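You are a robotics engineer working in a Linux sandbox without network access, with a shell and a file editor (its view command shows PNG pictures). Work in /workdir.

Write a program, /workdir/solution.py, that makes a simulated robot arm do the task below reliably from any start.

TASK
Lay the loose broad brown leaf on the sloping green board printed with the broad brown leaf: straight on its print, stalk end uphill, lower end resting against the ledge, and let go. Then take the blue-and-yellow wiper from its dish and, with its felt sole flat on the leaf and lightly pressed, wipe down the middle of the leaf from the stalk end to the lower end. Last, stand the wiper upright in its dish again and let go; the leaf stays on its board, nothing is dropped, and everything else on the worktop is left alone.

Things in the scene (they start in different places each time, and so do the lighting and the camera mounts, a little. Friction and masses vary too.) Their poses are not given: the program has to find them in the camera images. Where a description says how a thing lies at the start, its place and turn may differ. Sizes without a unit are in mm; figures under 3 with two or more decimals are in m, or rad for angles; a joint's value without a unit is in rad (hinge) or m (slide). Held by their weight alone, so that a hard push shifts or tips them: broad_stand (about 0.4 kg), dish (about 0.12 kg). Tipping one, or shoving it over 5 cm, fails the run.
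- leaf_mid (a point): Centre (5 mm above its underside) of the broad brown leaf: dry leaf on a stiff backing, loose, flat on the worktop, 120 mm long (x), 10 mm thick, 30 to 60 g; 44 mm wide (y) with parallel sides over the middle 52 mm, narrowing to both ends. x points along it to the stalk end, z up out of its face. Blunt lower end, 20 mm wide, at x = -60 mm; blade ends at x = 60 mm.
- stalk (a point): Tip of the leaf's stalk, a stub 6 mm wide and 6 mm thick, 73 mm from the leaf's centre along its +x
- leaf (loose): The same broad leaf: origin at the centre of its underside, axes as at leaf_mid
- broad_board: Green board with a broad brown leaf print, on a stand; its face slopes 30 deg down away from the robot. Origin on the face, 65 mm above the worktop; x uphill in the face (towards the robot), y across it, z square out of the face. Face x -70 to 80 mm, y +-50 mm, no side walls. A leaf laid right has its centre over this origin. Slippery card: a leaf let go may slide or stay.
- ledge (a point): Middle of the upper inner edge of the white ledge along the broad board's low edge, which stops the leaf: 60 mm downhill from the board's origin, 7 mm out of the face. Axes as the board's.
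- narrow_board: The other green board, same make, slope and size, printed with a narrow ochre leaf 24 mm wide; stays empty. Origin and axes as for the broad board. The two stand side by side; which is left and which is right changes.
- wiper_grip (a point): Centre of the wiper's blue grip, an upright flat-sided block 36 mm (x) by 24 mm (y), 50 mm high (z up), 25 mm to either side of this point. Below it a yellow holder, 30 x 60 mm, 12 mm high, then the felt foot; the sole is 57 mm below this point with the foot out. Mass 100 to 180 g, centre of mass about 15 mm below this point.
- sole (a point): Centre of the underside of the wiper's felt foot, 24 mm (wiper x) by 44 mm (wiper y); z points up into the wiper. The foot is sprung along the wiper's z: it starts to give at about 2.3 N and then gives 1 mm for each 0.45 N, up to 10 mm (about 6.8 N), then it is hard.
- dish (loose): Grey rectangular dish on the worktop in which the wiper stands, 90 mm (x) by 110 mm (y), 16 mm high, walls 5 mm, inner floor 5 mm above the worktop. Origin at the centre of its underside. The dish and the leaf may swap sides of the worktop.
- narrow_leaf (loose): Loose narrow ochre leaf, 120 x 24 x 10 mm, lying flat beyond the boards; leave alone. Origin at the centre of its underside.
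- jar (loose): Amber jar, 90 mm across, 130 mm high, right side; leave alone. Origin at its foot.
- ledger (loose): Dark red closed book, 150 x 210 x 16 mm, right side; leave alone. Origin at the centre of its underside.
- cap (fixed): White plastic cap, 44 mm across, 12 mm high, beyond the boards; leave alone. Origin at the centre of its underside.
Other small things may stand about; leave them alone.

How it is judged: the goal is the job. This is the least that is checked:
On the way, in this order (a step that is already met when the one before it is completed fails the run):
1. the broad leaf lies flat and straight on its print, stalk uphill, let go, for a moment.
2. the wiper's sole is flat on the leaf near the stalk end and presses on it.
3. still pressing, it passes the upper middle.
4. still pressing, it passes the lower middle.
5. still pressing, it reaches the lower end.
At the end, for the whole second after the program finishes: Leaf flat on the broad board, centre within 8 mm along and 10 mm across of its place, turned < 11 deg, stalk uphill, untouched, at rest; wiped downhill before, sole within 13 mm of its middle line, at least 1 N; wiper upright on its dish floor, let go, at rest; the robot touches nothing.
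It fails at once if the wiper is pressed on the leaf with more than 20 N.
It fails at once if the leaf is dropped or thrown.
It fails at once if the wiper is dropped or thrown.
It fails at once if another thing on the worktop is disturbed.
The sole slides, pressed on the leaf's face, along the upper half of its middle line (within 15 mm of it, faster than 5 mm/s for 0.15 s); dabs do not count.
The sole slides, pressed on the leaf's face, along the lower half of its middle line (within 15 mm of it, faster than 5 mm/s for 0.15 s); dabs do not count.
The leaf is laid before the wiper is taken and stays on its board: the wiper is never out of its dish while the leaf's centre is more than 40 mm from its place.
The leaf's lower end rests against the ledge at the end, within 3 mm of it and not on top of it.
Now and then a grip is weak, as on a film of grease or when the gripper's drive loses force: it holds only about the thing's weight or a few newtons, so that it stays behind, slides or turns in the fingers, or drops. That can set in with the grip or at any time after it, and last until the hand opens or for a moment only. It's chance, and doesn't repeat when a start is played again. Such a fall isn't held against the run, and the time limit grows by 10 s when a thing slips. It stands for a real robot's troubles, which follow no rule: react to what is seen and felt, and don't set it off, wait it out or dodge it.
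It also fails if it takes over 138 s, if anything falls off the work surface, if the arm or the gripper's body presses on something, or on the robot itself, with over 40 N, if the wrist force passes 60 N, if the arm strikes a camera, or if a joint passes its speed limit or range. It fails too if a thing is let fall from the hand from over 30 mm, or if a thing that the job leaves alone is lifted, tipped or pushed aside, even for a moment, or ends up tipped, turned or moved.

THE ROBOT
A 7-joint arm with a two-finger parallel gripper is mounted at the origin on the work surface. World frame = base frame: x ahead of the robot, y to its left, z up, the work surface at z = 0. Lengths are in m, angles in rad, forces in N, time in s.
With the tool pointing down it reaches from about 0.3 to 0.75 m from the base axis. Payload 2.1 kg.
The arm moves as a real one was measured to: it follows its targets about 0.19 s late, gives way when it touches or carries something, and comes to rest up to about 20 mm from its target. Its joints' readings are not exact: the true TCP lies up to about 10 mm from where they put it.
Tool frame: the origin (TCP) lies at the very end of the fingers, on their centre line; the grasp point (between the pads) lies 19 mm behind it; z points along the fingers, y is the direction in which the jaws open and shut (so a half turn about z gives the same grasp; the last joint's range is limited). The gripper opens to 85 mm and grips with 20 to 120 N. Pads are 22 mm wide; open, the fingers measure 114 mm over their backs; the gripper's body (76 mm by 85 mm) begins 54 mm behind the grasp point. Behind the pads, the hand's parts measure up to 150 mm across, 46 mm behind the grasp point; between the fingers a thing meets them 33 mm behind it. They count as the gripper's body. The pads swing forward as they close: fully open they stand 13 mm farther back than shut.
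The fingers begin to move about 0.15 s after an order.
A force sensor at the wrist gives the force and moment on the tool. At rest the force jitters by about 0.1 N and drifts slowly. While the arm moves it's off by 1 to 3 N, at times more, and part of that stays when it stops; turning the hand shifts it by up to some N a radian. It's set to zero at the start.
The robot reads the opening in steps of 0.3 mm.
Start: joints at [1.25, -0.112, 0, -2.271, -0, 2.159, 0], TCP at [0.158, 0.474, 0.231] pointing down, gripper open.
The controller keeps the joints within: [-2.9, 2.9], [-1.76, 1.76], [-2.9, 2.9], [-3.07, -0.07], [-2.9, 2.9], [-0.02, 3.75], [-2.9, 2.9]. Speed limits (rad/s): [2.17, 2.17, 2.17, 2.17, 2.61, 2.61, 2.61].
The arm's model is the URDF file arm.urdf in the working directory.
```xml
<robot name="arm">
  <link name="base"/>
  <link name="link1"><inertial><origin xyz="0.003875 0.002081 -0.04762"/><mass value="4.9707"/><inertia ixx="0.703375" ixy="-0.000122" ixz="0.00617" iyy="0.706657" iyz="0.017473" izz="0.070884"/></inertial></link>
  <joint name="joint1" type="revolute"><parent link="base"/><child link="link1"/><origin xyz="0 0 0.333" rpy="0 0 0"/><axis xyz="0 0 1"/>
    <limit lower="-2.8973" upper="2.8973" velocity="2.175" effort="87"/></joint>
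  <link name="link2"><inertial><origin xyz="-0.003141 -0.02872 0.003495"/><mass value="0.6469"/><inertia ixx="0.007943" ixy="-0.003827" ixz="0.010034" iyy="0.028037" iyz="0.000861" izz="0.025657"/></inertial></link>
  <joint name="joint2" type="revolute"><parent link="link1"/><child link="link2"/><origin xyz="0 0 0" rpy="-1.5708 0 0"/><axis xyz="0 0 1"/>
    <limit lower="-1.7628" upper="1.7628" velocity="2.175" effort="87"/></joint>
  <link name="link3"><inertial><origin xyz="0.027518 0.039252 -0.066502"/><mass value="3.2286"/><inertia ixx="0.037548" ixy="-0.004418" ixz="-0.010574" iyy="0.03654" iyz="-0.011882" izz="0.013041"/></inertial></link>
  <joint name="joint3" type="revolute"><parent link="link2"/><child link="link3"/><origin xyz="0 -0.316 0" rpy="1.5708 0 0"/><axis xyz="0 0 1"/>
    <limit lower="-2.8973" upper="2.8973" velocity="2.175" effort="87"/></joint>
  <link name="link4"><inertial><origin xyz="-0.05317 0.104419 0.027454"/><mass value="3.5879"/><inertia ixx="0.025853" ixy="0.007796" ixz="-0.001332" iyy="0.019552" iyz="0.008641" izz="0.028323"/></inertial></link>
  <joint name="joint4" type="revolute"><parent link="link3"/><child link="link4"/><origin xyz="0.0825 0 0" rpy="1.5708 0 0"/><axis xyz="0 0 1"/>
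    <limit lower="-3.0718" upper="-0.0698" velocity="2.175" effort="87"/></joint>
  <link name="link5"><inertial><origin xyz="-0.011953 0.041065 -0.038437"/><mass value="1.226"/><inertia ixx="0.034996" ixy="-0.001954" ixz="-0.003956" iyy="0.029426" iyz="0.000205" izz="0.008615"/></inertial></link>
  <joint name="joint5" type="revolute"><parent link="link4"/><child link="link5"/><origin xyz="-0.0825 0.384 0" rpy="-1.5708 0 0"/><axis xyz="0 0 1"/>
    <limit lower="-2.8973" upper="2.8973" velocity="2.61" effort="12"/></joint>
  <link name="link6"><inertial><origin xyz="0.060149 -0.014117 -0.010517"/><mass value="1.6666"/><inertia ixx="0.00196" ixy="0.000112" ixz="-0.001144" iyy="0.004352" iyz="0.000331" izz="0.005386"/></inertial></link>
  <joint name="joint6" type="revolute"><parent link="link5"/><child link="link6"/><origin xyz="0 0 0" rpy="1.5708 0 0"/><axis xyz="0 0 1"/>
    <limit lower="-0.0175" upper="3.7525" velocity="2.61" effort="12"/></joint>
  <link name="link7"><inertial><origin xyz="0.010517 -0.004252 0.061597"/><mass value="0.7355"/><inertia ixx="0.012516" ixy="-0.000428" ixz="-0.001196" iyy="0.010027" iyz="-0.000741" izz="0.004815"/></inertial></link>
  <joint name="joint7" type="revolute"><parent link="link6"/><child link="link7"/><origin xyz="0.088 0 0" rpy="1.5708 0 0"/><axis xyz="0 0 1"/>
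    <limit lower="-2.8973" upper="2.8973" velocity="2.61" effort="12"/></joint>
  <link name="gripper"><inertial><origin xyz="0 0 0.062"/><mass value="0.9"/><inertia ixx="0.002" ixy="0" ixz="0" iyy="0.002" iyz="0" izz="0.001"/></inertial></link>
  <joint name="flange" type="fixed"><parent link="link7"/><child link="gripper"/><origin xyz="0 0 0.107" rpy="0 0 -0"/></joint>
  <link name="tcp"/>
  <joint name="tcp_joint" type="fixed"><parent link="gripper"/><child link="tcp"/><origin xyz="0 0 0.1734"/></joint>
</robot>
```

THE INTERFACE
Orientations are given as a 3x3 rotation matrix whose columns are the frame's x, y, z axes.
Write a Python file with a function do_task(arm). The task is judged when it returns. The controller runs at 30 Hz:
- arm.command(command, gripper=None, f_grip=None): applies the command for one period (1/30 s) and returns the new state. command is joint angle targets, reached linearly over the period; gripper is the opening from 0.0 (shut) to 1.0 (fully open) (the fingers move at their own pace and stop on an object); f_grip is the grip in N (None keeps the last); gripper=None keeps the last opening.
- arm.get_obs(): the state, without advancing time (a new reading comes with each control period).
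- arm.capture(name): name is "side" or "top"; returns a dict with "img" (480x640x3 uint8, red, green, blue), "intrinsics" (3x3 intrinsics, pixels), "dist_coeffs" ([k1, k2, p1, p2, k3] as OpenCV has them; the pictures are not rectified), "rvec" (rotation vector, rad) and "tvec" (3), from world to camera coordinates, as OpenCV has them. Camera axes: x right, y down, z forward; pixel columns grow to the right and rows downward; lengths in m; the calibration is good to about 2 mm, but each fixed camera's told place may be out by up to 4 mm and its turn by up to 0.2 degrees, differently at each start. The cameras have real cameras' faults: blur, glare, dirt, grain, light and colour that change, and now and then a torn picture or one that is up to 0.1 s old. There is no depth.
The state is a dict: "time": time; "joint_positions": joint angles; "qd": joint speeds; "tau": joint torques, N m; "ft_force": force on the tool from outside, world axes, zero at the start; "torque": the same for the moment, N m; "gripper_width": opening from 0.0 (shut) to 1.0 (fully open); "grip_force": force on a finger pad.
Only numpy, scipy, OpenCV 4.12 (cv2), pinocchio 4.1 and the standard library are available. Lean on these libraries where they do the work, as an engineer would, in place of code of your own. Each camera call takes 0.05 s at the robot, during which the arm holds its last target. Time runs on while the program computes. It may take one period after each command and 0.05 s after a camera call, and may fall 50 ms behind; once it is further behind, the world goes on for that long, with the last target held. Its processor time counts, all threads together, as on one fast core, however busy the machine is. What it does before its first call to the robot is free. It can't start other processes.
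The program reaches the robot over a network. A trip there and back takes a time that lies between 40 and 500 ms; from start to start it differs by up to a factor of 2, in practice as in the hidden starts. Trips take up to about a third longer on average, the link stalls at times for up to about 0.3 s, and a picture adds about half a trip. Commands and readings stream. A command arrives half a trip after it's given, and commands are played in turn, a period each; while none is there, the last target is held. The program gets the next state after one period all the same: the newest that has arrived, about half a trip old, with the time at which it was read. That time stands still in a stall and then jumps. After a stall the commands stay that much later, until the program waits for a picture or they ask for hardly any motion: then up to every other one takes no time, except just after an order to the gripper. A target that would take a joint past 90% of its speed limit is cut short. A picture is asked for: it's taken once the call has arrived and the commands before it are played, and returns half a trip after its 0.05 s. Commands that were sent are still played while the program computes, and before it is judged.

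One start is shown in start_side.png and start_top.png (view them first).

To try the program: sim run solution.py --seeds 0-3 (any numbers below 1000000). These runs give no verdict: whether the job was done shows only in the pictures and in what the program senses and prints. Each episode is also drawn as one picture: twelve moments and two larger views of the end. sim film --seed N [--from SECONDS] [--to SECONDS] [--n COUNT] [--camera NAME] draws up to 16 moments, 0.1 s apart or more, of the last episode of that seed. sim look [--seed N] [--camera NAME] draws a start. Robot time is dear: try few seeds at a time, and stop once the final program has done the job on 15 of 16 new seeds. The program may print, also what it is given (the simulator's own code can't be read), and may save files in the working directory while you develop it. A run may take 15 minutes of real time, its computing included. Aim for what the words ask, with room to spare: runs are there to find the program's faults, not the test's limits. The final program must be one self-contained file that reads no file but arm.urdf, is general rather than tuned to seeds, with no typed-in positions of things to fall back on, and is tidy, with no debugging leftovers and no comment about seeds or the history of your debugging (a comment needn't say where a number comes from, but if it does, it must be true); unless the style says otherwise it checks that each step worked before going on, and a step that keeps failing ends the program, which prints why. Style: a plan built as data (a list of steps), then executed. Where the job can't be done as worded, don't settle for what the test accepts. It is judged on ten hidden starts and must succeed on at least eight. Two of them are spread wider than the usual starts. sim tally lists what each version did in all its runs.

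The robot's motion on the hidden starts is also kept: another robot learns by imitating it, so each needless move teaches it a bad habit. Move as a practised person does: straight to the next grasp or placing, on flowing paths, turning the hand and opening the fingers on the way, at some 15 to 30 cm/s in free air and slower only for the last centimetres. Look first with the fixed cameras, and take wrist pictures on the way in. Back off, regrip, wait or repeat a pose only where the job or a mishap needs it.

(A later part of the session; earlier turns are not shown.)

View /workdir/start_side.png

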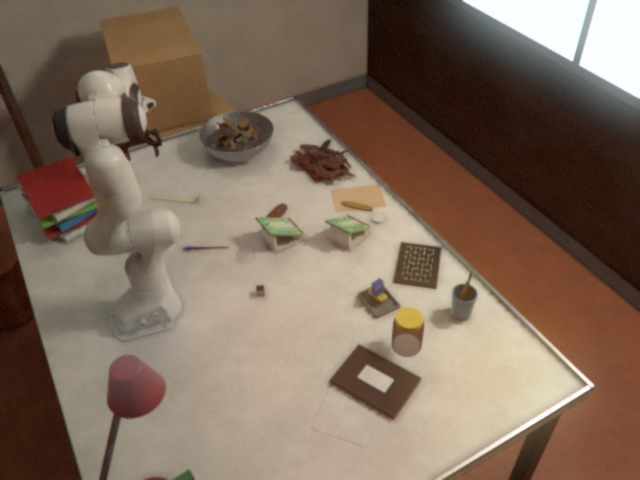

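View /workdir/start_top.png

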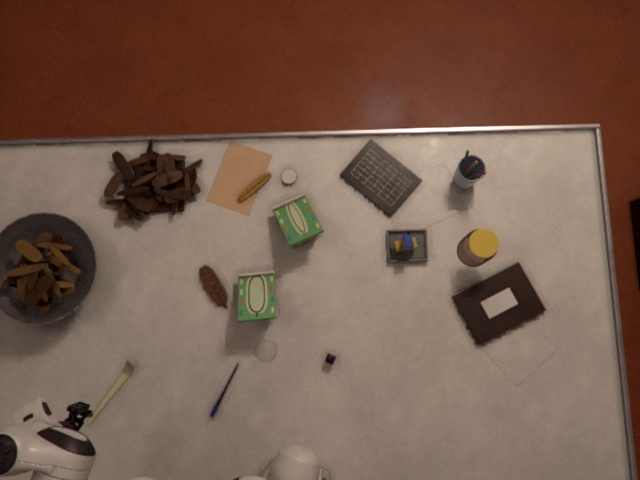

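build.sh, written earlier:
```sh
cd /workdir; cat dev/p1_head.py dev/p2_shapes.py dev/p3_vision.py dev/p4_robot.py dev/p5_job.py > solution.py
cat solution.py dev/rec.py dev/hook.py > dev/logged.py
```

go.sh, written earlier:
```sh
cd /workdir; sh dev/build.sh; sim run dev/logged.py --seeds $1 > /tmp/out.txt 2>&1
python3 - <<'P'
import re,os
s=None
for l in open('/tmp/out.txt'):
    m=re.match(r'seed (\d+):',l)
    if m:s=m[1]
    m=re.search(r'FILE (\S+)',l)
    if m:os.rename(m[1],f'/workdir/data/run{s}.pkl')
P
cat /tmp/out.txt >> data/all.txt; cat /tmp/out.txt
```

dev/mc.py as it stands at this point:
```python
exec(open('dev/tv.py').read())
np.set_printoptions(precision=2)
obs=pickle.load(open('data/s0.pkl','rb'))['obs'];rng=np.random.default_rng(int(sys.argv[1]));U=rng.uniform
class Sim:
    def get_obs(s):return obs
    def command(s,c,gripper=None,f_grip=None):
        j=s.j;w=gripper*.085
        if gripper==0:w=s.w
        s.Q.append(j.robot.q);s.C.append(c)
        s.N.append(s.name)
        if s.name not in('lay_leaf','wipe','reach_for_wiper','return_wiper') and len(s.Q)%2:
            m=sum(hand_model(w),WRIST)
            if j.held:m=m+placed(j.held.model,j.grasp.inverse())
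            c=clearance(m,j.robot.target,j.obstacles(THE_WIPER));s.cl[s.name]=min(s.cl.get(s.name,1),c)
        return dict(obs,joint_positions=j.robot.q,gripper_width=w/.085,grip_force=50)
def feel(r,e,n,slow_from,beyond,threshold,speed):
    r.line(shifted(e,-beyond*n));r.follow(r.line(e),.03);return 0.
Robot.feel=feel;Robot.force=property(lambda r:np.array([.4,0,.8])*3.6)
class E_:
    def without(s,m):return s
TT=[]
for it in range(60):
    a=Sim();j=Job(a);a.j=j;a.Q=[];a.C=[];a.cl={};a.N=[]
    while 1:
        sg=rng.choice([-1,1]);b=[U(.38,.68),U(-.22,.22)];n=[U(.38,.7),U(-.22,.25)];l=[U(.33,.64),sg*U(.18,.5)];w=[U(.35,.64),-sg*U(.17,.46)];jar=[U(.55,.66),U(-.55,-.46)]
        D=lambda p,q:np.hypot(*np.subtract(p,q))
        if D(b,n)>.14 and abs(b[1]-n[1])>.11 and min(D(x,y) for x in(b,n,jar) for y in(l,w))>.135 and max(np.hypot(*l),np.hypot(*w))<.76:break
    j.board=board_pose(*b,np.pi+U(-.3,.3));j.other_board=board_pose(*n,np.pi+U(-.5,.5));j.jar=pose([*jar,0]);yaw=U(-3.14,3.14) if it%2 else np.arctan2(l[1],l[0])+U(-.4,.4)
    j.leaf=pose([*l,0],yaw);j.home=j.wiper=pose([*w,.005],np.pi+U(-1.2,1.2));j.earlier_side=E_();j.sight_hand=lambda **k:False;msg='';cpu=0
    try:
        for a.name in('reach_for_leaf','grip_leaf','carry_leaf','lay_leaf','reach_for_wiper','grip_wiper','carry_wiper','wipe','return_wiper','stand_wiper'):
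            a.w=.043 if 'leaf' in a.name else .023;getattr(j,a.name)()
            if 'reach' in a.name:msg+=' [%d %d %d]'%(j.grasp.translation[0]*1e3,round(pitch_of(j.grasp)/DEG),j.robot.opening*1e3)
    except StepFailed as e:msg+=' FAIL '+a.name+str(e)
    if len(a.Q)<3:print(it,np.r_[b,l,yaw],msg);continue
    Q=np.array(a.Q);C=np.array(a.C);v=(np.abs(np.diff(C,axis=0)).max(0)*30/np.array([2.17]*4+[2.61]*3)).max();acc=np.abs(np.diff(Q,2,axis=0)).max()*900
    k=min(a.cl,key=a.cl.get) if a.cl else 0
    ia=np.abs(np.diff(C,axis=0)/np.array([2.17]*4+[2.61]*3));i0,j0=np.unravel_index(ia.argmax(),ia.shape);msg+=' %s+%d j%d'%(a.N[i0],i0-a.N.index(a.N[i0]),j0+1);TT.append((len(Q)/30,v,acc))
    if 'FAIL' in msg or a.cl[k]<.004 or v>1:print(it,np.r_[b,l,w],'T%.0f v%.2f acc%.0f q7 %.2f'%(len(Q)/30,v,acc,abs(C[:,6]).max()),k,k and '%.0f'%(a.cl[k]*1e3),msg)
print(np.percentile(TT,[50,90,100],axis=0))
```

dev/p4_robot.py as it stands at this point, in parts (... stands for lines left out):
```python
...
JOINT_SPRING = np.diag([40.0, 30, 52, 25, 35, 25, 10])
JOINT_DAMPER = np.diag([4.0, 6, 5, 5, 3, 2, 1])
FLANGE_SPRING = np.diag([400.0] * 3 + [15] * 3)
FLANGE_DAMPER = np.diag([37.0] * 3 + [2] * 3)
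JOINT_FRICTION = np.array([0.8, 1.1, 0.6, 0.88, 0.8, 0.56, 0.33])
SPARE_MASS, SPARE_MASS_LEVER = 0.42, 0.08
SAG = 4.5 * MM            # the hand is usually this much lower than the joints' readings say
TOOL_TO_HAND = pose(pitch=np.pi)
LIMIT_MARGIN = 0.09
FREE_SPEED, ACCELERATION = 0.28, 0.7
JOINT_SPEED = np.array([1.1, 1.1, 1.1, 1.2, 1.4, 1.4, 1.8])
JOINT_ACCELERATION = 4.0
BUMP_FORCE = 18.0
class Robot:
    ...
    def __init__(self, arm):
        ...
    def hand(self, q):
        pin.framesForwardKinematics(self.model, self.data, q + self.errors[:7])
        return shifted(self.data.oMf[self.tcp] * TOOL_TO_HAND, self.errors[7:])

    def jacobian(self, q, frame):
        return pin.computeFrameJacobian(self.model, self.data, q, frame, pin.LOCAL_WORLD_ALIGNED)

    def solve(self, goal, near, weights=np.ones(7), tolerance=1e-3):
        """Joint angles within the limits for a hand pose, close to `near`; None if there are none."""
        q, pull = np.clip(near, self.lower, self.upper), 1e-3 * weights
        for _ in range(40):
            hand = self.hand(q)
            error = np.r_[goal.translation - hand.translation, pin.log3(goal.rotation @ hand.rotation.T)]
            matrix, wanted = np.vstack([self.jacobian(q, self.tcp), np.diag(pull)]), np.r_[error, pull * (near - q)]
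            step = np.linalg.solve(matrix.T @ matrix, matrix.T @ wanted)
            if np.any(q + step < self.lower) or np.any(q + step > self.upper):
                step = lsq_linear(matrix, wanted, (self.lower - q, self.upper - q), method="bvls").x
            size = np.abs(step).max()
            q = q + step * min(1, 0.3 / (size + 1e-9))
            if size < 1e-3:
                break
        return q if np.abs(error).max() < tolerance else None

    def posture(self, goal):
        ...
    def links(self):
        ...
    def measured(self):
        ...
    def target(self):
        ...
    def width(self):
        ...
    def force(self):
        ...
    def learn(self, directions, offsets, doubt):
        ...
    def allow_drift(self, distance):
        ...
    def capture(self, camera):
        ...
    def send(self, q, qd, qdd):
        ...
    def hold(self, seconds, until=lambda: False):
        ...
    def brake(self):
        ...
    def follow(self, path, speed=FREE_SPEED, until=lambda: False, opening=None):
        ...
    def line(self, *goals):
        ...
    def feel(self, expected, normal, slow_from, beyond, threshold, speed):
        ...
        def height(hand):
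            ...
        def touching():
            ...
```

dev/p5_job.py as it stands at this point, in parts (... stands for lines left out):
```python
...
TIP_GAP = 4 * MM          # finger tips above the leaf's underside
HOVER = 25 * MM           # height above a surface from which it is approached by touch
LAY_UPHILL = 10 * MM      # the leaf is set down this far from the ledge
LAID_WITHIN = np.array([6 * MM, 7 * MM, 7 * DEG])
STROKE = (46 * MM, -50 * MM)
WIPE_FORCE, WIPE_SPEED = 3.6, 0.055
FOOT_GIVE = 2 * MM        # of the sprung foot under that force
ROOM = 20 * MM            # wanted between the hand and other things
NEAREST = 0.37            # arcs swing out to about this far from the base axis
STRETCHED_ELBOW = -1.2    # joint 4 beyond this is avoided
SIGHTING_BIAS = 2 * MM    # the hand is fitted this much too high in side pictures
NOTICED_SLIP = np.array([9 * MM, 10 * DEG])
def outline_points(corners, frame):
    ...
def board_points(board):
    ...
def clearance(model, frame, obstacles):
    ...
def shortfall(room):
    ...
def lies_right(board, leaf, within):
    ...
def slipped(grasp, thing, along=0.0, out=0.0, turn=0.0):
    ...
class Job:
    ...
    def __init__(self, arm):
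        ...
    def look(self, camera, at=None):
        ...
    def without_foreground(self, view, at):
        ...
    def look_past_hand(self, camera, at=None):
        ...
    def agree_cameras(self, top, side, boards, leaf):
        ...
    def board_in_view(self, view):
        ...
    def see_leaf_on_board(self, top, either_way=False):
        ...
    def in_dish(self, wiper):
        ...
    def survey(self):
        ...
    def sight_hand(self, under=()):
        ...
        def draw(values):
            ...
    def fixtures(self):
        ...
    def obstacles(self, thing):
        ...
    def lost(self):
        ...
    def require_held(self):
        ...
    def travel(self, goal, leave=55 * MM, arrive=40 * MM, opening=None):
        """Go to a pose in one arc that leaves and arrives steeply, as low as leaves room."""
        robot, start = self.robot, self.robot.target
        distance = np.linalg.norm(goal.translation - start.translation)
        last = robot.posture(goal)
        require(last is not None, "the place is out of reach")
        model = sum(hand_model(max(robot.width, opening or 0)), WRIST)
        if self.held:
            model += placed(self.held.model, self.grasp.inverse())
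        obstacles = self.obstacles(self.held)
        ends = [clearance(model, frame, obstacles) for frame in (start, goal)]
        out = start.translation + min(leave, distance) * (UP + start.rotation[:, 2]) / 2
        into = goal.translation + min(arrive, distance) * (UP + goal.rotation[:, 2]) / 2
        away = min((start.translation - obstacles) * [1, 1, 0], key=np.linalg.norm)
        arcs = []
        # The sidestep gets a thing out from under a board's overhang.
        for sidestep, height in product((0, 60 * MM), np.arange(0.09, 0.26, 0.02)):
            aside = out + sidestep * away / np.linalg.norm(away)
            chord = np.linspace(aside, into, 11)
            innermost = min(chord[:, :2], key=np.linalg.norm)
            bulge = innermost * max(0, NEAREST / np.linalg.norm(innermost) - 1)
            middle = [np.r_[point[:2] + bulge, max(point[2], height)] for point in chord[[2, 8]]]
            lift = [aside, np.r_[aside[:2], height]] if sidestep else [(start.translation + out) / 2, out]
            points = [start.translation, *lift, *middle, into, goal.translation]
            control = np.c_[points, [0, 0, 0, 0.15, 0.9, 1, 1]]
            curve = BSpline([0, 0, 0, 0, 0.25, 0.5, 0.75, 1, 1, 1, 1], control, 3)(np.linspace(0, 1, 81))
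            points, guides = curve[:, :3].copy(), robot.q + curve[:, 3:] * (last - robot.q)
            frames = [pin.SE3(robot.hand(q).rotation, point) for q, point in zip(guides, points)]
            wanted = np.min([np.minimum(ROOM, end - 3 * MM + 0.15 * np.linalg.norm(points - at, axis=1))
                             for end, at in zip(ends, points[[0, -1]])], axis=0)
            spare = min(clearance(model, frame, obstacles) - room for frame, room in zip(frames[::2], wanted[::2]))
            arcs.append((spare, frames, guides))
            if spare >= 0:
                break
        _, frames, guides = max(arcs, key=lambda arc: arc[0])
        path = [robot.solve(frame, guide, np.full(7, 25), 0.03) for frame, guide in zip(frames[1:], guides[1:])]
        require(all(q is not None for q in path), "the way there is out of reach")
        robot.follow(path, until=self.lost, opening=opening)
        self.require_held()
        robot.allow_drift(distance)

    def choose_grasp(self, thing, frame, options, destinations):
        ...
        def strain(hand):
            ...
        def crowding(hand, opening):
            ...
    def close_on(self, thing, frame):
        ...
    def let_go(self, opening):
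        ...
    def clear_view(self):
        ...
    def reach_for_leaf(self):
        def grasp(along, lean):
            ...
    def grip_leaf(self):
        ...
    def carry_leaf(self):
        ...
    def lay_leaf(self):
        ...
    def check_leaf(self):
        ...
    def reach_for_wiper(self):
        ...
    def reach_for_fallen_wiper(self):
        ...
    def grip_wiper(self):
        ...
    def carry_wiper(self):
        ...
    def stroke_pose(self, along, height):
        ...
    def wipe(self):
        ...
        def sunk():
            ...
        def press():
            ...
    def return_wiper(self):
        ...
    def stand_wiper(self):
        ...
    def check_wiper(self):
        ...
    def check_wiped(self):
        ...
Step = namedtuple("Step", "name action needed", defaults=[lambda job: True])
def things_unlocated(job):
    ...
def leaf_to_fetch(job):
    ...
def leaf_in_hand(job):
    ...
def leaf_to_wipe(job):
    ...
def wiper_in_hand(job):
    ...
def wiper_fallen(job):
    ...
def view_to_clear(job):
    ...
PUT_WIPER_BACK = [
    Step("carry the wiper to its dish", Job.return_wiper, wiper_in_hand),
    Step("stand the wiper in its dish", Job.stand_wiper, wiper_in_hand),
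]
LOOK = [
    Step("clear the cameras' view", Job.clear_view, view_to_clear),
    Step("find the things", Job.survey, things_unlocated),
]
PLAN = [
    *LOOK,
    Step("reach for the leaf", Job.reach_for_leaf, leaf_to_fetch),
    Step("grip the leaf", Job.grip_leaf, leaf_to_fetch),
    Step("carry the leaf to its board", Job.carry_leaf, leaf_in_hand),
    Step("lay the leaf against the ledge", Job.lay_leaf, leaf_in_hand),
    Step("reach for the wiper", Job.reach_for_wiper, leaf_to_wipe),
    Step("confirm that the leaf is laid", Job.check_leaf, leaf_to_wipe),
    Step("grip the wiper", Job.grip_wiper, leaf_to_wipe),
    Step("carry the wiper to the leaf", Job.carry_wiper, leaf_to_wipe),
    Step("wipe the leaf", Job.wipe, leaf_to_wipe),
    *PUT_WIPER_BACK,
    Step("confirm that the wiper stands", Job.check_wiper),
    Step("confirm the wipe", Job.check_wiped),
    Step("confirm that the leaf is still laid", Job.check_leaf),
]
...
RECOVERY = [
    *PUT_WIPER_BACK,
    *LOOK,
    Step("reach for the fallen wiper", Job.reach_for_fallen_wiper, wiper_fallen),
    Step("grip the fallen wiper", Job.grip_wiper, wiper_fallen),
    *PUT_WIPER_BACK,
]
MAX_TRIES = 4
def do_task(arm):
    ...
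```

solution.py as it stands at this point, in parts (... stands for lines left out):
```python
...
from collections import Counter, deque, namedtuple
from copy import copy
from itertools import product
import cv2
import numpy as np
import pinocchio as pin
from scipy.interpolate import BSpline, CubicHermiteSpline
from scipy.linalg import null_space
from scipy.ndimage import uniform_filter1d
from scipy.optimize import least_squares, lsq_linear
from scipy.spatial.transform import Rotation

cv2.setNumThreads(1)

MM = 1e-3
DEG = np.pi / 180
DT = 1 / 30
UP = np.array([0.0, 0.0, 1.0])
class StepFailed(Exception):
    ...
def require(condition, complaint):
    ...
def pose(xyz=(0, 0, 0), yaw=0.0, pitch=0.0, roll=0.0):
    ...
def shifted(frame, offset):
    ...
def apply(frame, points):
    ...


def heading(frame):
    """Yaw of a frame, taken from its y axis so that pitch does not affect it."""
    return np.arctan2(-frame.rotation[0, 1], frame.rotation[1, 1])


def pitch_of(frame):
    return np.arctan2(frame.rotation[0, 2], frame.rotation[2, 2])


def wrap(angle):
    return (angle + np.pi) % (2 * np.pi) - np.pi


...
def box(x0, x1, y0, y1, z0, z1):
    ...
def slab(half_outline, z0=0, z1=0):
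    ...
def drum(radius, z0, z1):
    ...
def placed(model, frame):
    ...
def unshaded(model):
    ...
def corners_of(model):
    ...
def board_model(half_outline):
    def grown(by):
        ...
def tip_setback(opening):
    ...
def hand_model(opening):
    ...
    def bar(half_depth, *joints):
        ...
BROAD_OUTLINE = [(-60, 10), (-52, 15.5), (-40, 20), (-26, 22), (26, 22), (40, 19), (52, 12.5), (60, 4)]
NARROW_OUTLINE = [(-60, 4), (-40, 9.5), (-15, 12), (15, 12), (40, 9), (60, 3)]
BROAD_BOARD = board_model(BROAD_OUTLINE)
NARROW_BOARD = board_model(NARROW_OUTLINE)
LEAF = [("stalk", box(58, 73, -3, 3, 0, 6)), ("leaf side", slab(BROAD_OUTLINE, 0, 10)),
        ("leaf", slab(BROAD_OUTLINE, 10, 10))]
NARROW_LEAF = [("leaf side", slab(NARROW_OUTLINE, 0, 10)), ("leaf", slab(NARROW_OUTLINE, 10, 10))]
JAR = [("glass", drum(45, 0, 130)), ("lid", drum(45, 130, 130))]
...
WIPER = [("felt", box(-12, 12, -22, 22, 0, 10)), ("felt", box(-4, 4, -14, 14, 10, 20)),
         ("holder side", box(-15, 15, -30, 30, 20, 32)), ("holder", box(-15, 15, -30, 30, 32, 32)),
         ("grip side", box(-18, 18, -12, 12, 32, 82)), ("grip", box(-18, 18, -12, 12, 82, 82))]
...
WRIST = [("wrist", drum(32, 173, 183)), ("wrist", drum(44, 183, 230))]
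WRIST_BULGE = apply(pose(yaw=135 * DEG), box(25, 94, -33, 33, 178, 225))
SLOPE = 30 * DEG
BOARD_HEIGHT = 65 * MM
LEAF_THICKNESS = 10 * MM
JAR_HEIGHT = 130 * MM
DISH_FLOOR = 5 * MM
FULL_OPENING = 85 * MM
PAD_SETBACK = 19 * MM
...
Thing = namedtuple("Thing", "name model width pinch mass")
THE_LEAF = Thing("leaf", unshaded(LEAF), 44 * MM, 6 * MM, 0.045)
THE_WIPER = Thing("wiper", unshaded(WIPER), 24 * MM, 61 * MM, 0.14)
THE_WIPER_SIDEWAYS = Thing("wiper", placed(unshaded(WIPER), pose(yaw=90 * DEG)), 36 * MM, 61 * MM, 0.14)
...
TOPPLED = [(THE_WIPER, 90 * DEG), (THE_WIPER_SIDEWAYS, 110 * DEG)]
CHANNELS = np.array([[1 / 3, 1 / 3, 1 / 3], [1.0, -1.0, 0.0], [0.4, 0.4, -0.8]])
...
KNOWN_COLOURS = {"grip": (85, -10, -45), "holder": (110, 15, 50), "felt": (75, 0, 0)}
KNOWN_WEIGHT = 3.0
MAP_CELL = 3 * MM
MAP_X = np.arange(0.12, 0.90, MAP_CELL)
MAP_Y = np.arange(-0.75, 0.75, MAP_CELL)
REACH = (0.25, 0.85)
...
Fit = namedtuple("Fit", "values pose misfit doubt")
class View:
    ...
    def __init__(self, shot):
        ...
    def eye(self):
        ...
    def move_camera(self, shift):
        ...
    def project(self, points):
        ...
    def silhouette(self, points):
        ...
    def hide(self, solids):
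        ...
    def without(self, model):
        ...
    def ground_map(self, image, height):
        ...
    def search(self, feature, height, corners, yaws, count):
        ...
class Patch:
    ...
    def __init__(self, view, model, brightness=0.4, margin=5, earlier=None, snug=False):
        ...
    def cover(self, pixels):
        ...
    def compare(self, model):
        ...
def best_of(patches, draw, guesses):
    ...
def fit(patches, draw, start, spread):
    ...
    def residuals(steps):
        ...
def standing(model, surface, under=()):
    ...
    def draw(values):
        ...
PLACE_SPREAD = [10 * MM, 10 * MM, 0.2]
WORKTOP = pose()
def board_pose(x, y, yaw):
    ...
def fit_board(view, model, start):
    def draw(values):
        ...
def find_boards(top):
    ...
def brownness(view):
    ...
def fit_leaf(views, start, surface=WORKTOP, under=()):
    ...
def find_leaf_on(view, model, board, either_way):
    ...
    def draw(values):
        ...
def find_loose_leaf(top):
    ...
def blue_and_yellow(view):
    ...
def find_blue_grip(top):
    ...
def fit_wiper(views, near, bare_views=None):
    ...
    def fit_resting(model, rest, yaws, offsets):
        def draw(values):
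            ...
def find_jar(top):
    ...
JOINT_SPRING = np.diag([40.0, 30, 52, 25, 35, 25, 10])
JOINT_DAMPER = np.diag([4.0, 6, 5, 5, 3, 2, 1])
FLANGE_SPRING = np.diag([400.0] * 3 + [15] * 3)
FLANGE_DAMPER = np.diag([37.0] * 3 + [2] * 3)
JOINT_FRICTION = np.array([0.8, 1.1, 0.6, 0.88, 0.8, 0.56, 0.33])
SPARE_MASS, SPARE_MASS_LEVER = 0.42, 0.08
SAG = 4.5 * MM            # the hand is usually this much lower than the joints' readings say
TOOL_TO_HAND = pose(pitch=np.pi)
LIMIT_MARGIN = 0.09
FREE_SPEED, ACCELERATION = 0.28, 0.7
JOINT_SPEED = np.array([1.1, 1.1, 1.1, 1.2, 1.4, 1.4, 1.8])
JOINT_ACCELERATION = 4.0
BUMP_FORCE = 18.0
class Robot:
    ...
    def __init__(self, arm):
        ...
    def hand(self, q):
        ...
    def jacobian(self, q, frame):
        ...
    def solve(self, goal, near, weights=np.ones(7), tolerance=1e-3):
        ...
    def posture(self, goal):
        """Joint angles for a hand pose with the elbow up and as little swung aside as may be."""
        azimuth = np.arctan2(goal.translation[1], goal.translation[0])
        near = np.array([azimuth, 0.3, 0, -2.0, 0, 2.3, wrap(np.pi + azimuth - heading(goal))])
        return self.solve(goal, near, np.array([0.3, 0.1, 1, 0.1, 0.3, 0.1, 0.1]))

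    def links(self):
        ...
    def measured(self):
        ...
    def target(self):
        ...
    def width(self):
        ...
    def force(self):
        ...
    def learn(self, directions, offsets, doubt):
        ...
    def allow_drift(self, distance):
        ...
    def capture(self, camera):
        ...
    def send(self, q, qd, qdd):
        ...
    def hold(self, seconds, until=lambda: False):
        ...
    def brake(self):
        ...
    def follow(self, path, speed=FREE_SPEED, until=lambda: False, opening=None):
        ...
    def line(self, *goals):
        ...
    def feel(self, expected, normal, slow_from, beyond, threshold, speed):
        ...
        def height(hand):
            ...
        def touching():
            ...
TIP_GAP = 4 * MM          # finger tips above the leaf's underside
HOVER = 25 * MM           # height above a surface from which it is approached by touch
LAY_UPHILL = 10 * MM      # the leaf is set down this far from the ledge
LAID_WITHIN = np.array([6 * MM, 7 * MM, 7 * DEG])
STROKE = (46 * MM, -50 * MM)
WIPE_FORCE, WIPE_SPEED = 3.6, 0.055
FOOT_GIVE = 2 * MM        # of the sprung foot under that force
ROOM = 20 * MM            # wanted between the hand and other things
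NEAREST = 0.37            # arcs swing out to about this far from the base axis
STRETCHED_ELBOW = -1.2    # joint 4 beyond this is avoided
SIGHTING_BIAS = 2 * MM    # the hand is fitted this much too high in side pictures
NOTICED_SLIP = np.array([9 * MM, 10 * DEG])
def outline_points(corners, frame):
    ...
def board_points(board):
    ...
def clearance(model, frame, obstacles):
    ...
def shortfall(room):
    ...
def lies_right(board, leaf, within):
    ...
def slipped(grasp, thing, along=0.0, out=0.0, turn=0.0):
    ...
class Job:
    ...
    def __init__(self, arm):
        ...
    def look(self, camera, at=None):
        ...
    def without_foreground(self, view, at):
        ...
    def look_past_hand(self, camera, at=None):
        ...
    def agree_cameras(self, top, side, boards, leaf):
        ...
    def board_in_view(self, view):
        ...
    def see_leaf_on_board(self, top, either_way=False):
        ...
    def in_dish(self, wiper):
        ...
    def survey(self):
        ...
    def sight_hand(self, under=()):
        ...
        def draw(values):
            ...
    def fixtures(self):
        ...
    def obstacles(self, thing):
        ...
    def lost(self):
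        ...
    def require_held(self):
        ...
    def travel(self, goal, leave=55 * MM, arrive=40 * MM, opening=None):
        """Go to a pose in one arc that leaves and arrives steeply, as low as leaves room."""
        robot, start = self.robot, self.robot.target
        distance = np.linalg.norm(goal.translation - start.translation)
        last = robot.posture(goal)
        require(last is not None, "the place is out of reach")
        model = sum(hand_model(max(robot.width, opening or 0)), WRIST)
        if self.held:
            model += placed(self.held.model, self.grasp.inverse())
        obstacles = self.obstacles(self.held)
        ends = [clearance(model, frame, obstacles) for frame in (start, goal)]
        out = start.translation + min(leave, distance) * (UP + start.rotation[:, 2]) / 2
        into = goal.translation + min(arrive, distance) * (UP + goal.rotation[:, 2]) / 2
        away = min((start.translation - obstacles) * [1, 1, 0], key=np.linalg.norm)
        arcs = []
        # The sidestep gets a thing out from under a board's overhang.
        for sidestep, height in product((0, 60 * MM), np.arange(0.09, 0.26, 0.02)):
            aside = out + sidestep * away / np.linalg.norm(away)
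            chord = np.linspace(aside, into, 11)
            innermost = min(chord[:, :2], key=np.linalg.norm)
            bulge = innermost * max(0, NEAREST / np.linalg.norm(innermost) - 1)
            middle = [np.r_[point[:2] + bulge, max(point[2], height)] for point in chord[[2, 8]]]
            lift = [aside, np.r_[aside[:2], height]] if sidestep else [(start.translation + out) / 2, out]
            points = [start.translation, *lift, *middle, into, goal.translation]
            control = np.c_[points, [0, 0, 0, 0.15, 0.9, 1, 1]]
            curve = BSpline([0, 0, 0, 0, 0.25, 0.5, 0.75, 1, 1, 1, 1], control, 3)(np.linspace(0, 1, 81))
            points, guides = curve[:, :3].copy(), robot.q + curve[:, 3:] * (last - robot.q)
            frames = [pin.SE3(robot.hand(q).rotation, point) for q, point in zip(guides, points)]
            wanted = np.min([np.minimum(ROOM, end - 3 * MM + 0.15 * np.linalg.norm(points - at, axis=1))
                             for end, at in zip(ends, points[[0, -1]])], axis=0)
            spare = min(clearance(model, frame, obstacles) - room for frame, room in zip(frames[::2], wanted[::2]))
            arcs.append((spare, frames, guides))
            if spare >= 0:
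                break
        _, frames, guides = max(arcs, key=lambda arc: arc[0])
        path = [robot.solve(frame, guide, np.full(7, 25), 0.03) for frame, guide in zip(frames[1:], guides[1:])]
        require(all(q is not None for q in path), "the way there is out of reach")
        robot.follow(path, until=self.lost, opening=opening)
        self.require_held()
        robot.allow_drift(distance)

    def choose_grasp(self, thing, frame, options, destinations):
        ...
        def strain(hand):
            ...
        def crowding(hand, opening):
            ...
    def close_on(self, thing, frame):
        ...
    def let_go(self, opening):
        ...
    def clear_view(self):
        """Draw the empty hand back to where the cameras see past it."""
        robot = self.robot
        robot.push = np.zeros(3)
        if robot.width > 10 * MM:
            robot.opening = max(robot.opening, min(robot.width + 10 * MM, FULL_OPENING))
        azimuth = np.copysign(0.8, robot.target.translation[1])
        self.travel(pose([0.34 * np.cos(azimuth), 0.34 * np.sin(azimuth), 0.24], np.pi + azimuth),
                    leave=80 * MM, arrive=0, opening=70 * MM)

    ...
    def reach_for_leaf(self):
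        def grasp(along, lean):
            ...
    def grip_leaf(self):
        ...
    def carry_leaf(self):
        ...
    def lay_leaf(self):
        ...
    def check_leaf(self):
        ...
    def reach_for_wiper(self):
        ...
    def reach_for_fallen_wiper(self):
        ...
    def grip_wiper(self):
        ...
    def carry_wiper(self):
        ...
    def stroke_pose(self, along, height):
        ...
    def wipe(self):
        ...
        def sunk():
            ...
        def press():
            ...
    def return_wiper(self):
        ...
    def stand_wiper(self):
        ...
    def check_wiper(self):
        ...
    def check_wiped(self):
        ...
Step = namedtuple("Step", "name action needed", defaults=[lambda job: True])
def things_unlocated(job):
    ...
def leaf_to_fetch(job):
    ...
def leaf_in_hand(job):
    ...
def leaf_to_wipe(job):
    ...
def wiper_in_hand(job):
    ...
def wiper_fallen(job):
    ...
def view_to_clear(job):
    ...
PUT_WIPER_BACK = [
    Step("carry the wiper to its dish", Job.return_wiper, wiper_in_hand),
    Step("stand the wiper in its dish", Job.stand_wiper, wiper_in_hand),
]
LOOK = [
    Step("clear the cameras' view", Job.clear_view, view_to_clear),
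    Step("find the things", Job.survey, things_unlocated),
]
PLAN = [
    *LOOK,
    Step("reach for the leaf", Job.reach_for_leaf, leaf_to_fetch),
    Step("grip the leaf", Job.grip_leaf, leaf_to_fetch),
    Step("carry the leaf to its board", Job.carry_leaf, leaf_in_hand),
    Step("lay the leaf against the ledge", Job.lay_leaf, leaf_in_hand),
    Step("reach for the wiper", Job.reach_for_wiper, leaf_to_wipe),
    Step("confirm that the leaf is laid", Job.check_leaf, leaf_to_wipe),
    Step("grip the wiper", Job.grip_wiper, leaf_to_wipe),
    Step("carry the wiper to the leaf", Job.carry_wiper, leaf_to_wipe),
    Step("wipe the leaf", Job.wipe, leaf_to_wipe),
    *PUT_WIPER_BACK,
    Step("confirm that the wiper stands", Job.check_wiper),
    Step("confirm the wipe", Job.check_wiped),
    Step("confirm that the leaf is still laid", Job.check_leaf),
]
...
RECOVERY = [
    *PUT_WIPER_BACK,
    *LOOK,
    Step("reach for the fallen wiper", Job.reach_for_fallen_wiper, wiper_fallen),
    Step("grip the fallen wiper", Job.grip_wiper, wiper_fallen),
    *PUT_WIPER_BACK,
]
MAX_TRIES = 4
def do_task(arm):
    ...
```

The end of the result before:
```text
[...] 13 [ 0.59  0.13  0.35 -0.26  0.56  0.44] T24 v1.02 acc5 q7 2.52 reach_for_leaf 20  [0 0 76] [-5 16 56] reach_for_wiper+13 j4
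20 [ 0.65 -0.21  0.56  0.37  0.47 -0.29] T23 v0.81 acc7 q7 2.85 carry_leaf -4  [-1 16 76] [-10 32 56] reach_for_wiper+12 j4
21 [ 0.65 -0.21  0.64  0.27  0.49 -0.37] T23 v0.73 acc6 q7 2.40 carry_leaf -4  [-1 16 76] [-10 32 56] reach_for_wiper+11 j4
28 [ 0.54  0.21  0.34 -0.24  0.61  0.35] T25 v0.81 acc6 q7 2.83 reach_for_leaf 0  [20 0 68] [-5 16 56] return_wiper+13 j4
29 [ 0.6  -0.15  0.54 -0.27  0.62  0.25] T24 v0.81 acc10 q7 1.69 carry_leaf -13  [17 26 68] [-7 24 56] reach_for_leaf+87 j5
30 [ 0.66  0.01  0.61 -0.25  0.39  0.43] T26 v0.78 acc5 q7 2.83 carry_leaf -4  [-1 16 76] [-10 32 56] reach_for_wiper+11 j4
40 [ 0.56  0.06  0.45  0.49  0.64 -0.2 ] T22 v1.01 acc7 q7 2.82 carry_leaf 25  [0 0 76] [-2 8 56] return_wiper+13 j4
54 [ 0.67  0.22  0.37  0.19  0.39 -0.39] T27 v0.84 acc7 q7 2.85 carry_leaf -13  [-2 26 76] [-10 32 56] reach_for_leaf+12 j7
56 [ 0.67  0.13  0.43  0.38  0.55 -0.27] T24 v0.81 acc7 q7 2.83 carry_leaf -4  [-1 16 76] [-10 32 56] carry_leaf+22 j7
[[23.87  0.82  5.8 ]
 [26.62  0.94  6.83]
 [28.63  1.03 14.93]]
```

```bash
cd /workdir && sed 's/^    k=min(a.cl/    if acc>12:print(np.round(np.degrees(yaw)),np.round(np.degrees(heading(j.board))));print(Q[a.N.index("carry_leaf"):a.N.index("lay_leaf"):4]);print(Q[:a.N.index("carry_leaf"):10])\n&/' dev/mc.py > /tmp/mc3.py; OMP_NUM_THREADS=1 python3 /tmp/mc3.py 3 | grep -v ' T2' | head -90
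```

```text
-27.0 172.0
[[ 0.07  0.35 -0.56 -2.45  0.46  2.71  2.74]
 [ 0.07  0.35 -0.56 -2.45  0.45  2.71  2.74]
 [ 0.09  0.31 -0.59 -2.48  0.41  2.71  2.76]
 [ 0.12  0.23 -0.65 -2.53  0.33  2.7   2.8 ]
 [ 0.19  0.19 -0.74 -2.55  0.3   2.68  2.81]
 [ 0.3   0.16 -0.87 -2.57  0.28  2.66  2.81]
 [ 0.43  0.14 -1.02 -2.57  0.25  2.63  2.81]
 [ 0.56  0.12 -1.16 -2.57  0.23  2.6   2.81]
 [ 0.67  0.11 -1.28 -2.55  0.2   2.57  2.81]
 [ 0.73  0.1  -1.35 -2.53  0.18  2.53  2.81]
 [ 0.71  0.08 -1.33 -2.51  0.14  2.51  2.81]
 [ 0.62  0.07 -1.25 -2.5   0.12  2.5   2.81]
 [ 0.49  0.05 -1.13 -2.5   0.1   2.49  2.81]
 [ 0.36  0.03 -1.01 -2.5   0.08  2.48  2.81]
 [ 0.22  0.01 -0.88 -2.51  0.07  2.48  2.81]
 [ 0.09 -0.01 -0.75 -2.52  0.06  2.47  2.81]
 [-0.05 -0.03 -0.62 -2.52  0.04  2.47  2.81]
 [-0.2  -0.05 -0.48 -2.53  0.03  2.46  2.81]
 [-0.34 -0.07 -0.35 -2.54  0.01  2.45  2.81]
 [-0.48 -0.09 -0.21 -2.55  0.01  2.45  2.81]
 [-0.59 -0.11 -0.07 -2.56  0.03  2.43  2.81]
 [-0.7  -0.12  0.04 -2.56  0.04  2.42  2.81]
 [-0.76 -0.13  0.12 -2.57  0.04  2.41  2.81]
 [-0.66 -0.13  0.02 -2.55  0.02  2.4   2.81]
 [-0.51 -0.12 -0.12 -2.53 -0.    2.39  2.81]
 [-0.37 -0.12 -0.26 -2.52 -0.03  2.38  2.81]
 [-0.23 -0.12 -0.38 -2.51 -0.05  2.37  2.81]
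 [-0.14 -0.12 -0.47 -2.5  -0.07  2.36  2.8 ]
 [-0.1  -0.11 -0.5  -2.48 -0.06  2.33  2.73]
 [-0.08 -0.07 -0.5  -2.42 -0.03  2.29  2.54]
 [-0.07 -0.01 -0.49 -2.35  0.01  2.23  2.31]
 [-0.07  0.05 -0.47 -2.28  0.03  2.18  2.07]
 [-0.08  0.11 -0.44 -2.2   0.05  2.12  1.83]
 [-0.1   0.17 -0.4  -2.12  0.06  2.05  1.59]
 [-0.12  0.23 -0.36 -2.03  0.07  1.98  1.35]
 [-0.16  0.3  -0.31 -1.94  0.06  1.92  1.11]
 [-0.19  0.37 -0.26 -1.83  0.05  1.84  0.87]
 [-0.22  0.44 -0.2  -1.72  0.02  1.76  0.63]
 [-0.25  0.53 -0.14 -1.58 -0.    1.68  0.39]
 [-0.28  0.63 -0.08 -1.43 -0.03  1.59  0.16]
 [-0.3   0.72 -0.04 -1.29 -0.06  1.52 -0.01]
 [-0.31  0.79 -0.01 -1.22 -0.07  1.49 -0.11]
 [-0.31  0.82 -0.   -1.2  -0.08  1.51 -0.14]
 [-0.31  0.82 -0.   -1.22 -0.08  1.53 -0.15]
 [-0.31  0.82 -0.   -1.22 -0.08  1.53 -0.15]]
[[ 1.25 -0.11  0.   -2.27  0.    2.16  0.  ]
 [ 1.22 -0.13 -0.02 -2.32  0.01  2.17  0.06]
 [ 1.11 -0.21 -0.08 -2.45  0.02  2.22  0.3 ]
 [ 0.95 -0.3  -0.14 -2.58  0.03  2.26  0.69]
 [ 0.77 -0.35 -0.19 -2.69  0.03  2.31  1.13]
 [ 0.57 -0.36 -0.24 -2.75  0.01  2.36  1.57]
 [ 0.38 -0.31 -0.3  -2.76 -0.01  2.43  2.01]
 [ 0.25 -0.21 -0.39 -2.72 -0.02  2.5   2.43]
 [ 0.19 -0.07 -0.52 -2.64  0.    2.56  2.75]
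 [ 0.3   0.05 -0.71 -2.57  0.11  2.59  2.81]
 [ 0.36  0.18 -0.83 -2.5   0.28  2.61  2.81]
 [ 0.14  0.28 -0.65 -2.46  0.36  2.66  2.81]
 [ 0.12  0.28 -0.63 -2.46  0.36  2.67  2.81]
 [ 0.1   0.31 -0.6  -2.46  0.4   2.68  2.78]
 [ 0.08  0.33 -0.58 -2.45  0.43  2.7   2.76]
 [ 0.06  0.36 -0.55 -2.45  0.47  2.72  2.73]
 [ 0.04  0.39 -0.52 -2.44  0.49  2.73  2.71]
 [ 0.05  0.37 -0.53 -2.44  0.48  2.73  2.72]]
[[23.87  0.82  5.8 ]
 [26.62  0.94  6.83]
 [28.63  1.03 14.93]]
```

```bash
cd /workdir && python3 - <<'P'
p='dev/p5_job.py';s=open(p).read()
s=s.replace("""            frames = [pin.SE3(robot.hand(q).rotation, point) for q, point in zip(guides, points)]
""","""            guides[:, 0] += [azimuth(point) - azimuth(robot.hand(q).translation) for q, point in zip(guides, points)]
            frames = [pin.SE3(robot.hand(q).rotation, point) for q, point in zip(guides, points)]
""").replace("""        azimuth = np.copysign(0.8, robot.target.translation[1])
        self.travel(pose([0.34 * np.cos(azimuth), 0.34 * np.sin(azimuth), 0.24], np.pi + azimuth),
                    leave=80 * MM, arrive=0, opening=70 * MM)
""","""        aside = pose(yaw=np.copysign(0.8, robot.target.translation[1])) * pose([0.34, 0, 0.24], np.pi)
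        self.travel(aside, leave=80 * MM, arrive=0, opening=70 * MM)
""")
open(p,'w').write(s)
p='dev/p4_robot.py';s=open(p).read()
s=s.replace("""        azimuth = np.arctan2(goal.translation[1], goal.translation[0])
        near = np.array([azimuth, 0.3, 0, -2.0, 0, 2.3, wrap(np.pi + azimuth - heading(goal))])
""","""        towards = azimuth(goal.translation)
        near = np.array([towards, 0.3, 0, -2.0, 0, 2.3, wrap(np.pi + towards - heading(goal))])
""")
open(p,'w').write(s)
p='dev/p1_head.py';s=open(p).read()
s=s.replace("""def pitch_of(frame):
    return np.arctan2(frame.rotation[0, 2], frame.rotation[2, 2])
""","""def azimuth(point):
    return np.arctan2(point[1], point[0])
""").replace("from scipy.spatial.transform import Rotation\n","")
open(p,'w').write(s)
for p in('dev/hook.py','dev/mc.py'):
    s=open(p).read();s=s.replace("\n","\ndef pitch_of(frame):return np.arctan2(frame.rotation[0, 2], frame.rotation[2, 2])\n",1);open(p,'w').write(s)
P
grep -n "pitch_of\|Rotation" solution.py dev/p[1-5]*.py | grep -v ^solution; sh dev/build.sh; for i in 1 2 3; do OMP_NUM_THREADS=1 python3 dev/mc.py $i > /tmp/mc$i.txt 2>&1 & done; wait; cat /tmp/mc?.txt | grep -v "carry_leaf -4"
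```

```text
[[23.58  0.82  5.71]
 [25.37  0.89  6.73]
 [27.17  0.97  7.33]]
5 [ 0.51  0.04  0.64 -0.26  0.52  0.3 ] T23 v1.00 acc5 q7 1.38 reach_for_leaf 24  [0 0 76] [0 0 56] return_wiper+13 j4
20 [ 0.49  0.2   0.55 -0.4   0.4   0.3 ] T24 v0.92 acc4 q7 2.83 carry_wiper 0  [0 0 76] [0 0 56] return_wiper+13 j4
58 [ 0.58  0.08  0.45 -0.29  0.4   0.37] T30 v1.21 acc19 q7 2.84 reach_for_leaf 7  [-19 -8 76] [-5 16 56] carry_leaf+77 j1
[[24.38  0.83  5.66]
 [26.34  0.92  6.58]
 [30.    1.21 18.91]]
8 [ 0.56 -0.21  0.41 -0.25  0.54  0.18] T6 v0.55 acc5 q7 2.85 grip_leaf 35  [0 0 76] FAIL carry_leafthe way there is out of reach reach_for_leaf+30 j7
13 [ 0.59  0.13  0.35 -0.26  0.56  0.44] T24 v1.02 acc5 q7 2.51 reach_for_leaf 21  [0 0 76] [-5 16 56] reach_for_wiper+13 j4
28 [ 0.54  0.21  0.34 -0.24  0.61  0.35] T24 v0.80 acc5 q7 2.79 reach_for_leaf -3  [20 0 68] [-5 16 56] return_wiper+13 j4
29 [ 0.6  -0.15  0.54 -0.27  0.62  0.25] T25 v0.79 acc10 q7 1.69 carry_leaf -13  [17 26 68] [-7 24 56] reach_for_leaf+87 j5
40 [ 0.56  0.06  0.45  0.49  0.64 -0.2 ] T22 v1.01 acc6 q7 2.81 carry_leaf 25  [0 0 76] [-2 8 56] return_wiper+13 j4
54 [ 0.67  0.22  0.37  0.19  0.39 -0.39] T27 v0.83 acc7 q7 2.85 carry_leaf -13  [-2 26 76] [-10 32 56] carry_leaf+24 j7
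[[23.77  0.81  5.48]
 [26.42  0.93  6.74]
 [27.83  1.02 10.1 ]]
```

```bash
cd /workdir && python3 - <<'P'
p='dev/p4_robot.py';s=open(p).read()
s=s.replace('''    def solve(self, goal, near, weights=np.ones(7), tolerance=1e-3):
        """Joint angles within the limits for a hand pose, close to `near`; None if there are none."""
        q, pull = np.clip(near, self.lower, self.upper), 1e-3 * weights
''','''    def solve(self, goal, near, weights=np.ones(7), loosely=False):
        """Joint angles within the limits for a hand pose, close to `near`; None if there are none.

        A loose solution, for poses in mid-air, gives up some yaw rather than stray from `near`.
        """
        q, pull = np.clip(near, self.lower, self.upper), (0.025 if loosely else 1e-3) * weights
        care = np.diag([1, 1, 1, 1, 1, 0.08 if loosely else 1])
''').replace('''            error = np.r_[goal.translation - hand.translation, pin.log3(goal.rotation @ hand.rotation.T)]
            matrix, wanted = np.vstack([self.jacobian(q, self.tcp), np.diag(pull)]), np.r_[error, pull * (near - q)]
''','''            error = care @ np.r_[goal.translation - hand.translation, pin.log3(goal.rotation @ hand.rotation.T)]
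            matrix = np.vstack([care @ self.jacobian(q, self.tcp), np.diag(pull)])
            wanted = np.r_[error, pull * (near - q)]
''').replace("np.abs(error).max() < tolerance else","np.abs(error).max() < (0.03 if loosely else 1e-3) else")
open(p,'w').write(s)
p='dev/p5_job.py';s=open(p).read()
s=s.replace("robot.solve(frame, guide, np.full(7, 25), 0.03)","robot.solve(frame, guide, loosely=True)")
open(p,'w').write(s)
P
sh dev/build.sh; for i in 1 2 3 4 5; do OMP_NUM_THREADS=1 python3 dev/mc.py $i > /tmp/mc$i.txt 2>&1 & done; wait; cat /tmp/mc?.txt | grep -v "carry_leaf -4"
```

```text
[[23.57  0.81  5.7 ]
 [25.37  0.89  6.52]
 [27.1   0.97  6.91]]
5 [ 0.51  0.04  0.64 -0.26  0.52  0.3 ] T23 v1.00 acc5 q7 1.38 reach_for_leaf 24  [0 0 76] [0 0 56] return_wiper+13 j4
20 [ 0.49  0.2   0.55 -0.4   0.4   0.3 ] T24 v0.91 acc4 q7 2.83 carry_wiper 0  [0 0 76] [0 0 56] return_wiper+13 j4
58 [ 0.58  0.08  0.45 -0.29  0.4   0.37] T27 v1.02 acc6 q7 2.83 reach_for_leaf 6  [-19 -8 76] [-5 16 56] reach_for_wiper+12 j4
[[24.38  0.83  5.65]
 [26.33  0.93  6.54]
 [28.73  1.02  7.08]]
13 [ 0.59  0.13  0.35 -0.26  0.56  0.44] T24 v1.02 acc5 q7 2.51 reach_for_leaf 21  [0 0 76] [-5 16 56] reach_for_wiper+13 j4
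28 [ 0.54  0.21  0.34 -0.24  0.61  0.35] T24 v0.80 acc5 q7 2.79 reach_for_leaf -3  [20 0 68] [-5 16 56] return_wiper+13 j4
29 [ 0.6  -0.15  0.54 -0.27  0.62  0.25] T24 v0.74 acc5 q7 1.69 carry_leaf -13  [17 26 68] [-7 24 56] carry_leaf+29 j4
40 [ 0.56  0.06  0.45  0.49  0.64 -0.2 ] T22 v1.02 acc6 q7 2.81 carry_leaf 25  [0 0 76] [-2 8 56] return_wiper+13 j4
54 [ 0.67  0.22  0.37  0.19  0.39 -0.39] T27 v0.83 acc7 q7 2.85 carry_leaf -13  [-2 26 76] [-10 32 56] carry_leaf+24 j7
[[23.73  0.82  5.43]
 [26.42  0.94  6.75]
 [27.67  1.02  6.98]]
16 [ 0.58  0.16  0.37 -0.28  0.54  0.37] T23 v1.02 acc6 q7 2.82 carry_wiper 25  [0 0 76] [-5 16 56] reach_for_wiper+13 j4
35 [ 0.59 -0.05  0.58  0.25  0.55 -0.26] T22 v1.02 acc6 q7 2.55 carry_leaf 25  [0 0 76] [-5 16 56] reach_for_wiper+13 j4
[[24.15  0.83  5.53]
 [26.48  0.93  6.62]
 [29.1   1.02  6.99]]
3 [ 0.52  0.07  0.58 -0.31  0.52  0.38] T24 v1.01 acc5 q7 1.50 carry_leaf 22  [0 0 76] [0 0 56] return_wiper+13 j4
13 [ 0.5   0.08  0.47  0.32  0.48 -0.25] T22 v0.81 acc6 q7 2.47 grip_leaf 3  [0 0 76] [0 0 56] return_wiper+12 j4
34 [ 0.41 -0.06  0.36 -0.23  0.44  0.29] T26 v0.77 acc6 q7 2.84 stand_wiper 2  [0 0 76] [2 -8 56] carry_leaf+42 j7
55 [ 0.56 -0.18  0.46  0.45  0.46 -0.28] T23 v0.81 acc6 q7 2.82 stand_wiper -6  [0 0 76] [-2 8 48] carry_wiper+24 j7
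56 [ 0.51  0.09  0.48 -0.22  0.51  0.31] T23 v1.02 acc5 q7 2.85 carry_leaf 25  [0 0 76] [0 0 56] return_wiper+13 j4
[[23.5   0.81  5.76]
 [26.21  0.92  6.76]
 [27.27  1.02  7.18]]
```

```bash
cd /workdir && sh dev/go.sh 150-152
```

```text
seed 150: ran (35.02 s, 1.36 s of it while the program computed)
  peaks (forces smoothed over 0.04 s; joint_speed as a share of its limit): {'wrist_N': 10.36, 'joint_speed': 0.7}
  printed:
      0.0 survey    WIPER [549.5 305.6 150.8] 0.174 up
       board [615.2 131.3  65. ] leaf [ 435.  -327.9    0. ] -154 wiper [549.5 305.6   5. ] 151 shift [-3.3 -1.8  0. ]
      1.4 reach_for_leaf    grasp [-0.8  0.   3.4] 8 76.0
       sight [ 7.4 -2.5] 0.123 e [-5.5  5.2 -4.4] track [-0.1 -0.2  0.5]
      5.9 grip_leaf    feel -0.2 [-0.6  0.5 -0.2]
      8.8 carry_leaf    sight [-1.9 -4.9  4.8] 0.114    sight [-1.  -0.7  4.   7.7  2. ] 0.101 e [-7.5  1.6 -6.3] track [-1.2  0.6  1. ]
     12.2 lay_leaf    feel 2.4 [-0.5  1.4  2.3]
     15.4 reach_for_wiper    grasp [-7.7  0.  43.6] 24 56.0
     17.3 check_leaf    LEAF [ 0.1 -0.2  0.4] board moved [ 1.1 -0.   0.2]
     18.0 grip_wiper  19.6 carry_wiper    sight [-1.6 -0.8  7. ] 0.074    sight [-1.3  1.2  4.   3.8 -4.2] 0.070 e [-7.2  0.8 -7.1] track [-0.2 -2.6  0.4]
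     22.2 wipe    feel 2.4 [-2.1  2.9  1.7]
     26.1 return_wiper    sight [-5.8  1.1  0.7] 0.105    sight [-5.6  1.3  1.4  0.9  1.8] 0.104 e [-3.8 -2.1 -7.1] track [ 0.4 -1.1  0.4]
     28.6 stand_wiper    feel -0.9 [-1.   0.7 -1.5]
     32.0 check_wiper    WIPER [549.9 301.3 151.2] 0.154 up
     32.8 check_wiped  32.8 check_leaf    LEAF [-0.2 -0.3  0. ] board moved [-1.8 -0.3 -0.2]
    The leaf is laid and wiped, and the wiper is back in its dish.
     33.6 FILE /workdir/data/r8521114553.pkl
seed 151: ran (38.24 s, 1.23 s of it while the program computed)
  peaks (forces smoothed over 0.04 s; joint_speed as a share of its limit): {'wrist_N': 12.68, 'joint_speed': 0.39}
  printed:
      0.0 survey    WIPER [476.  178.4 221.9] 0.268 up
       board [419.6 -78.   65. ] leaf [ 379. -410.    0.] 117 wiper [476.  178.4   5. ] -138 shift [ 0.2 -7.7  0. ]
      1.8 reach_for_leaf    grasp [0.  0.  1.9] 0 76.0
       sight [ 6.1 -1. ] 0.051 e [-3.6  4.9 -3.9] track [-0.3  0.2  0.6]
      6.7 grip_leaf    feel 0.3 [ 0.1 -0.5  0.3]
     10.3 carry_leaf    sight [ 2.4 -5.3  1.5] 0.115    sight [ 2.5 -3.6  0.2  4.1  0.5] 0.113 e [-8.   4.4 -4.8] track [0.4 0.5 1. ]
     13.3 lay_leaf    feel -1.0 [ 0.2 -1.5 -1. ]
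     16.8 reach_for_wiper    grasp [ 0.  0. 42.] 0 56.0
     18.7 check_leaf    LEAF [0.1 0.8 0.6] board moved [ 1.3  0.2 -0.2]
     19.6 grip_wiper  21.3 carry_wiper    sight [ 0.9  0.6 -1.9] 0.102    sight [ 0.8  0.4 -1.3 -1.   0.5] 0.102 e [-8.   4.9 -4.4] track [ 0.1 -0.9  0.9]
     24.1 wipe    feel -0.6 [-0.6 -1.8 -0.6]
     28.1 return_wiper    sight [-3.7 -2.6 -0. ] 0.066    sight [-3.5 -2.5 -4.3  4.1 -2.2] 0.065 e [-9.2  2.  -6.4] track [-0.5  0.7  0.5]
     31.0 stand_wiper    feel -2.0 [ 0.  1. -2.]
     34.8 check_wiper    WIPER [476.3 178.  225.5] 0.338 up
     35.8 check_wiped  35.8 check_leaf    LEAF [-0.2  1.4 -0.6] board moved [-0.4 -0.4  0.1]
    The leaf is laid and wiped, and the wiper is back in its dish.
     36.7 FILE /workdir/data/r8522799829.pkl
seed 152: ran (19.03 s, 0.56 s of it while the program computed)
  peaks (forces smoothed over 0.04 s; joint_speed as a share of its limit): {'wrist_N': 9.13, 'joint_speed': 0.39}
  printed:
      0.0 survey    WIPER [583.3 323.7 179.4] 0.127 up
       board [ 578.5 -185.2   65. ] leaf [ 500.8 -443.1    0. ] 153 wiper [583.3 323.7   5. ] 179 shift [ 7.4 -8.   0. ]
      1.5 reach_for_leaf    grasp [0.  0.  1.9] 0 76.0
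       sight [10.6 -4.9] 0.078 e [-8.8  7.5 -4.9] track [-0.3  0.8  1. ]
      6.5 grip_leaf    feel 0.8 [-0.2 -0.2  0.8]
      9.5 carry_leaf    sight [ 0.1 -4.9  1.4] 0.087    sight [ 0.2 -3.   2.5  7.9 10.2] 0.078 e [-10.2   6.7  -5.8] track [-0.4  1.3  1.6]
     12.2 lay_leaf    feel 9.3 [ 2.  -1.5  9.1]
    Could not lay the leaf against the ledge: the place is out of reach.
     17.4 carry_leaf Could not carry the leaf to its board: the place is out of reach.
     17.4 carry_leaf Could not carry the leaf to its board: the place is out of reach.
     17.4 carry_leaf Could not carry the leaf to its board: the place is out of reach.
     17.4 carry_leaf Could not carry the leaf to its board: the place is out of reach.
    Giving up: this step keeps failing.
     17.4 FILE /workdir/data/r8506557610.pkl
seed 150 drawn, picture: /workdir/pics/film_32_150.png
seed 151 drawn, picture: /workdir/pics/film_32_151.png
seed 152 drawn, picture: /workdir/pics/film_32_152.png
3 run
```

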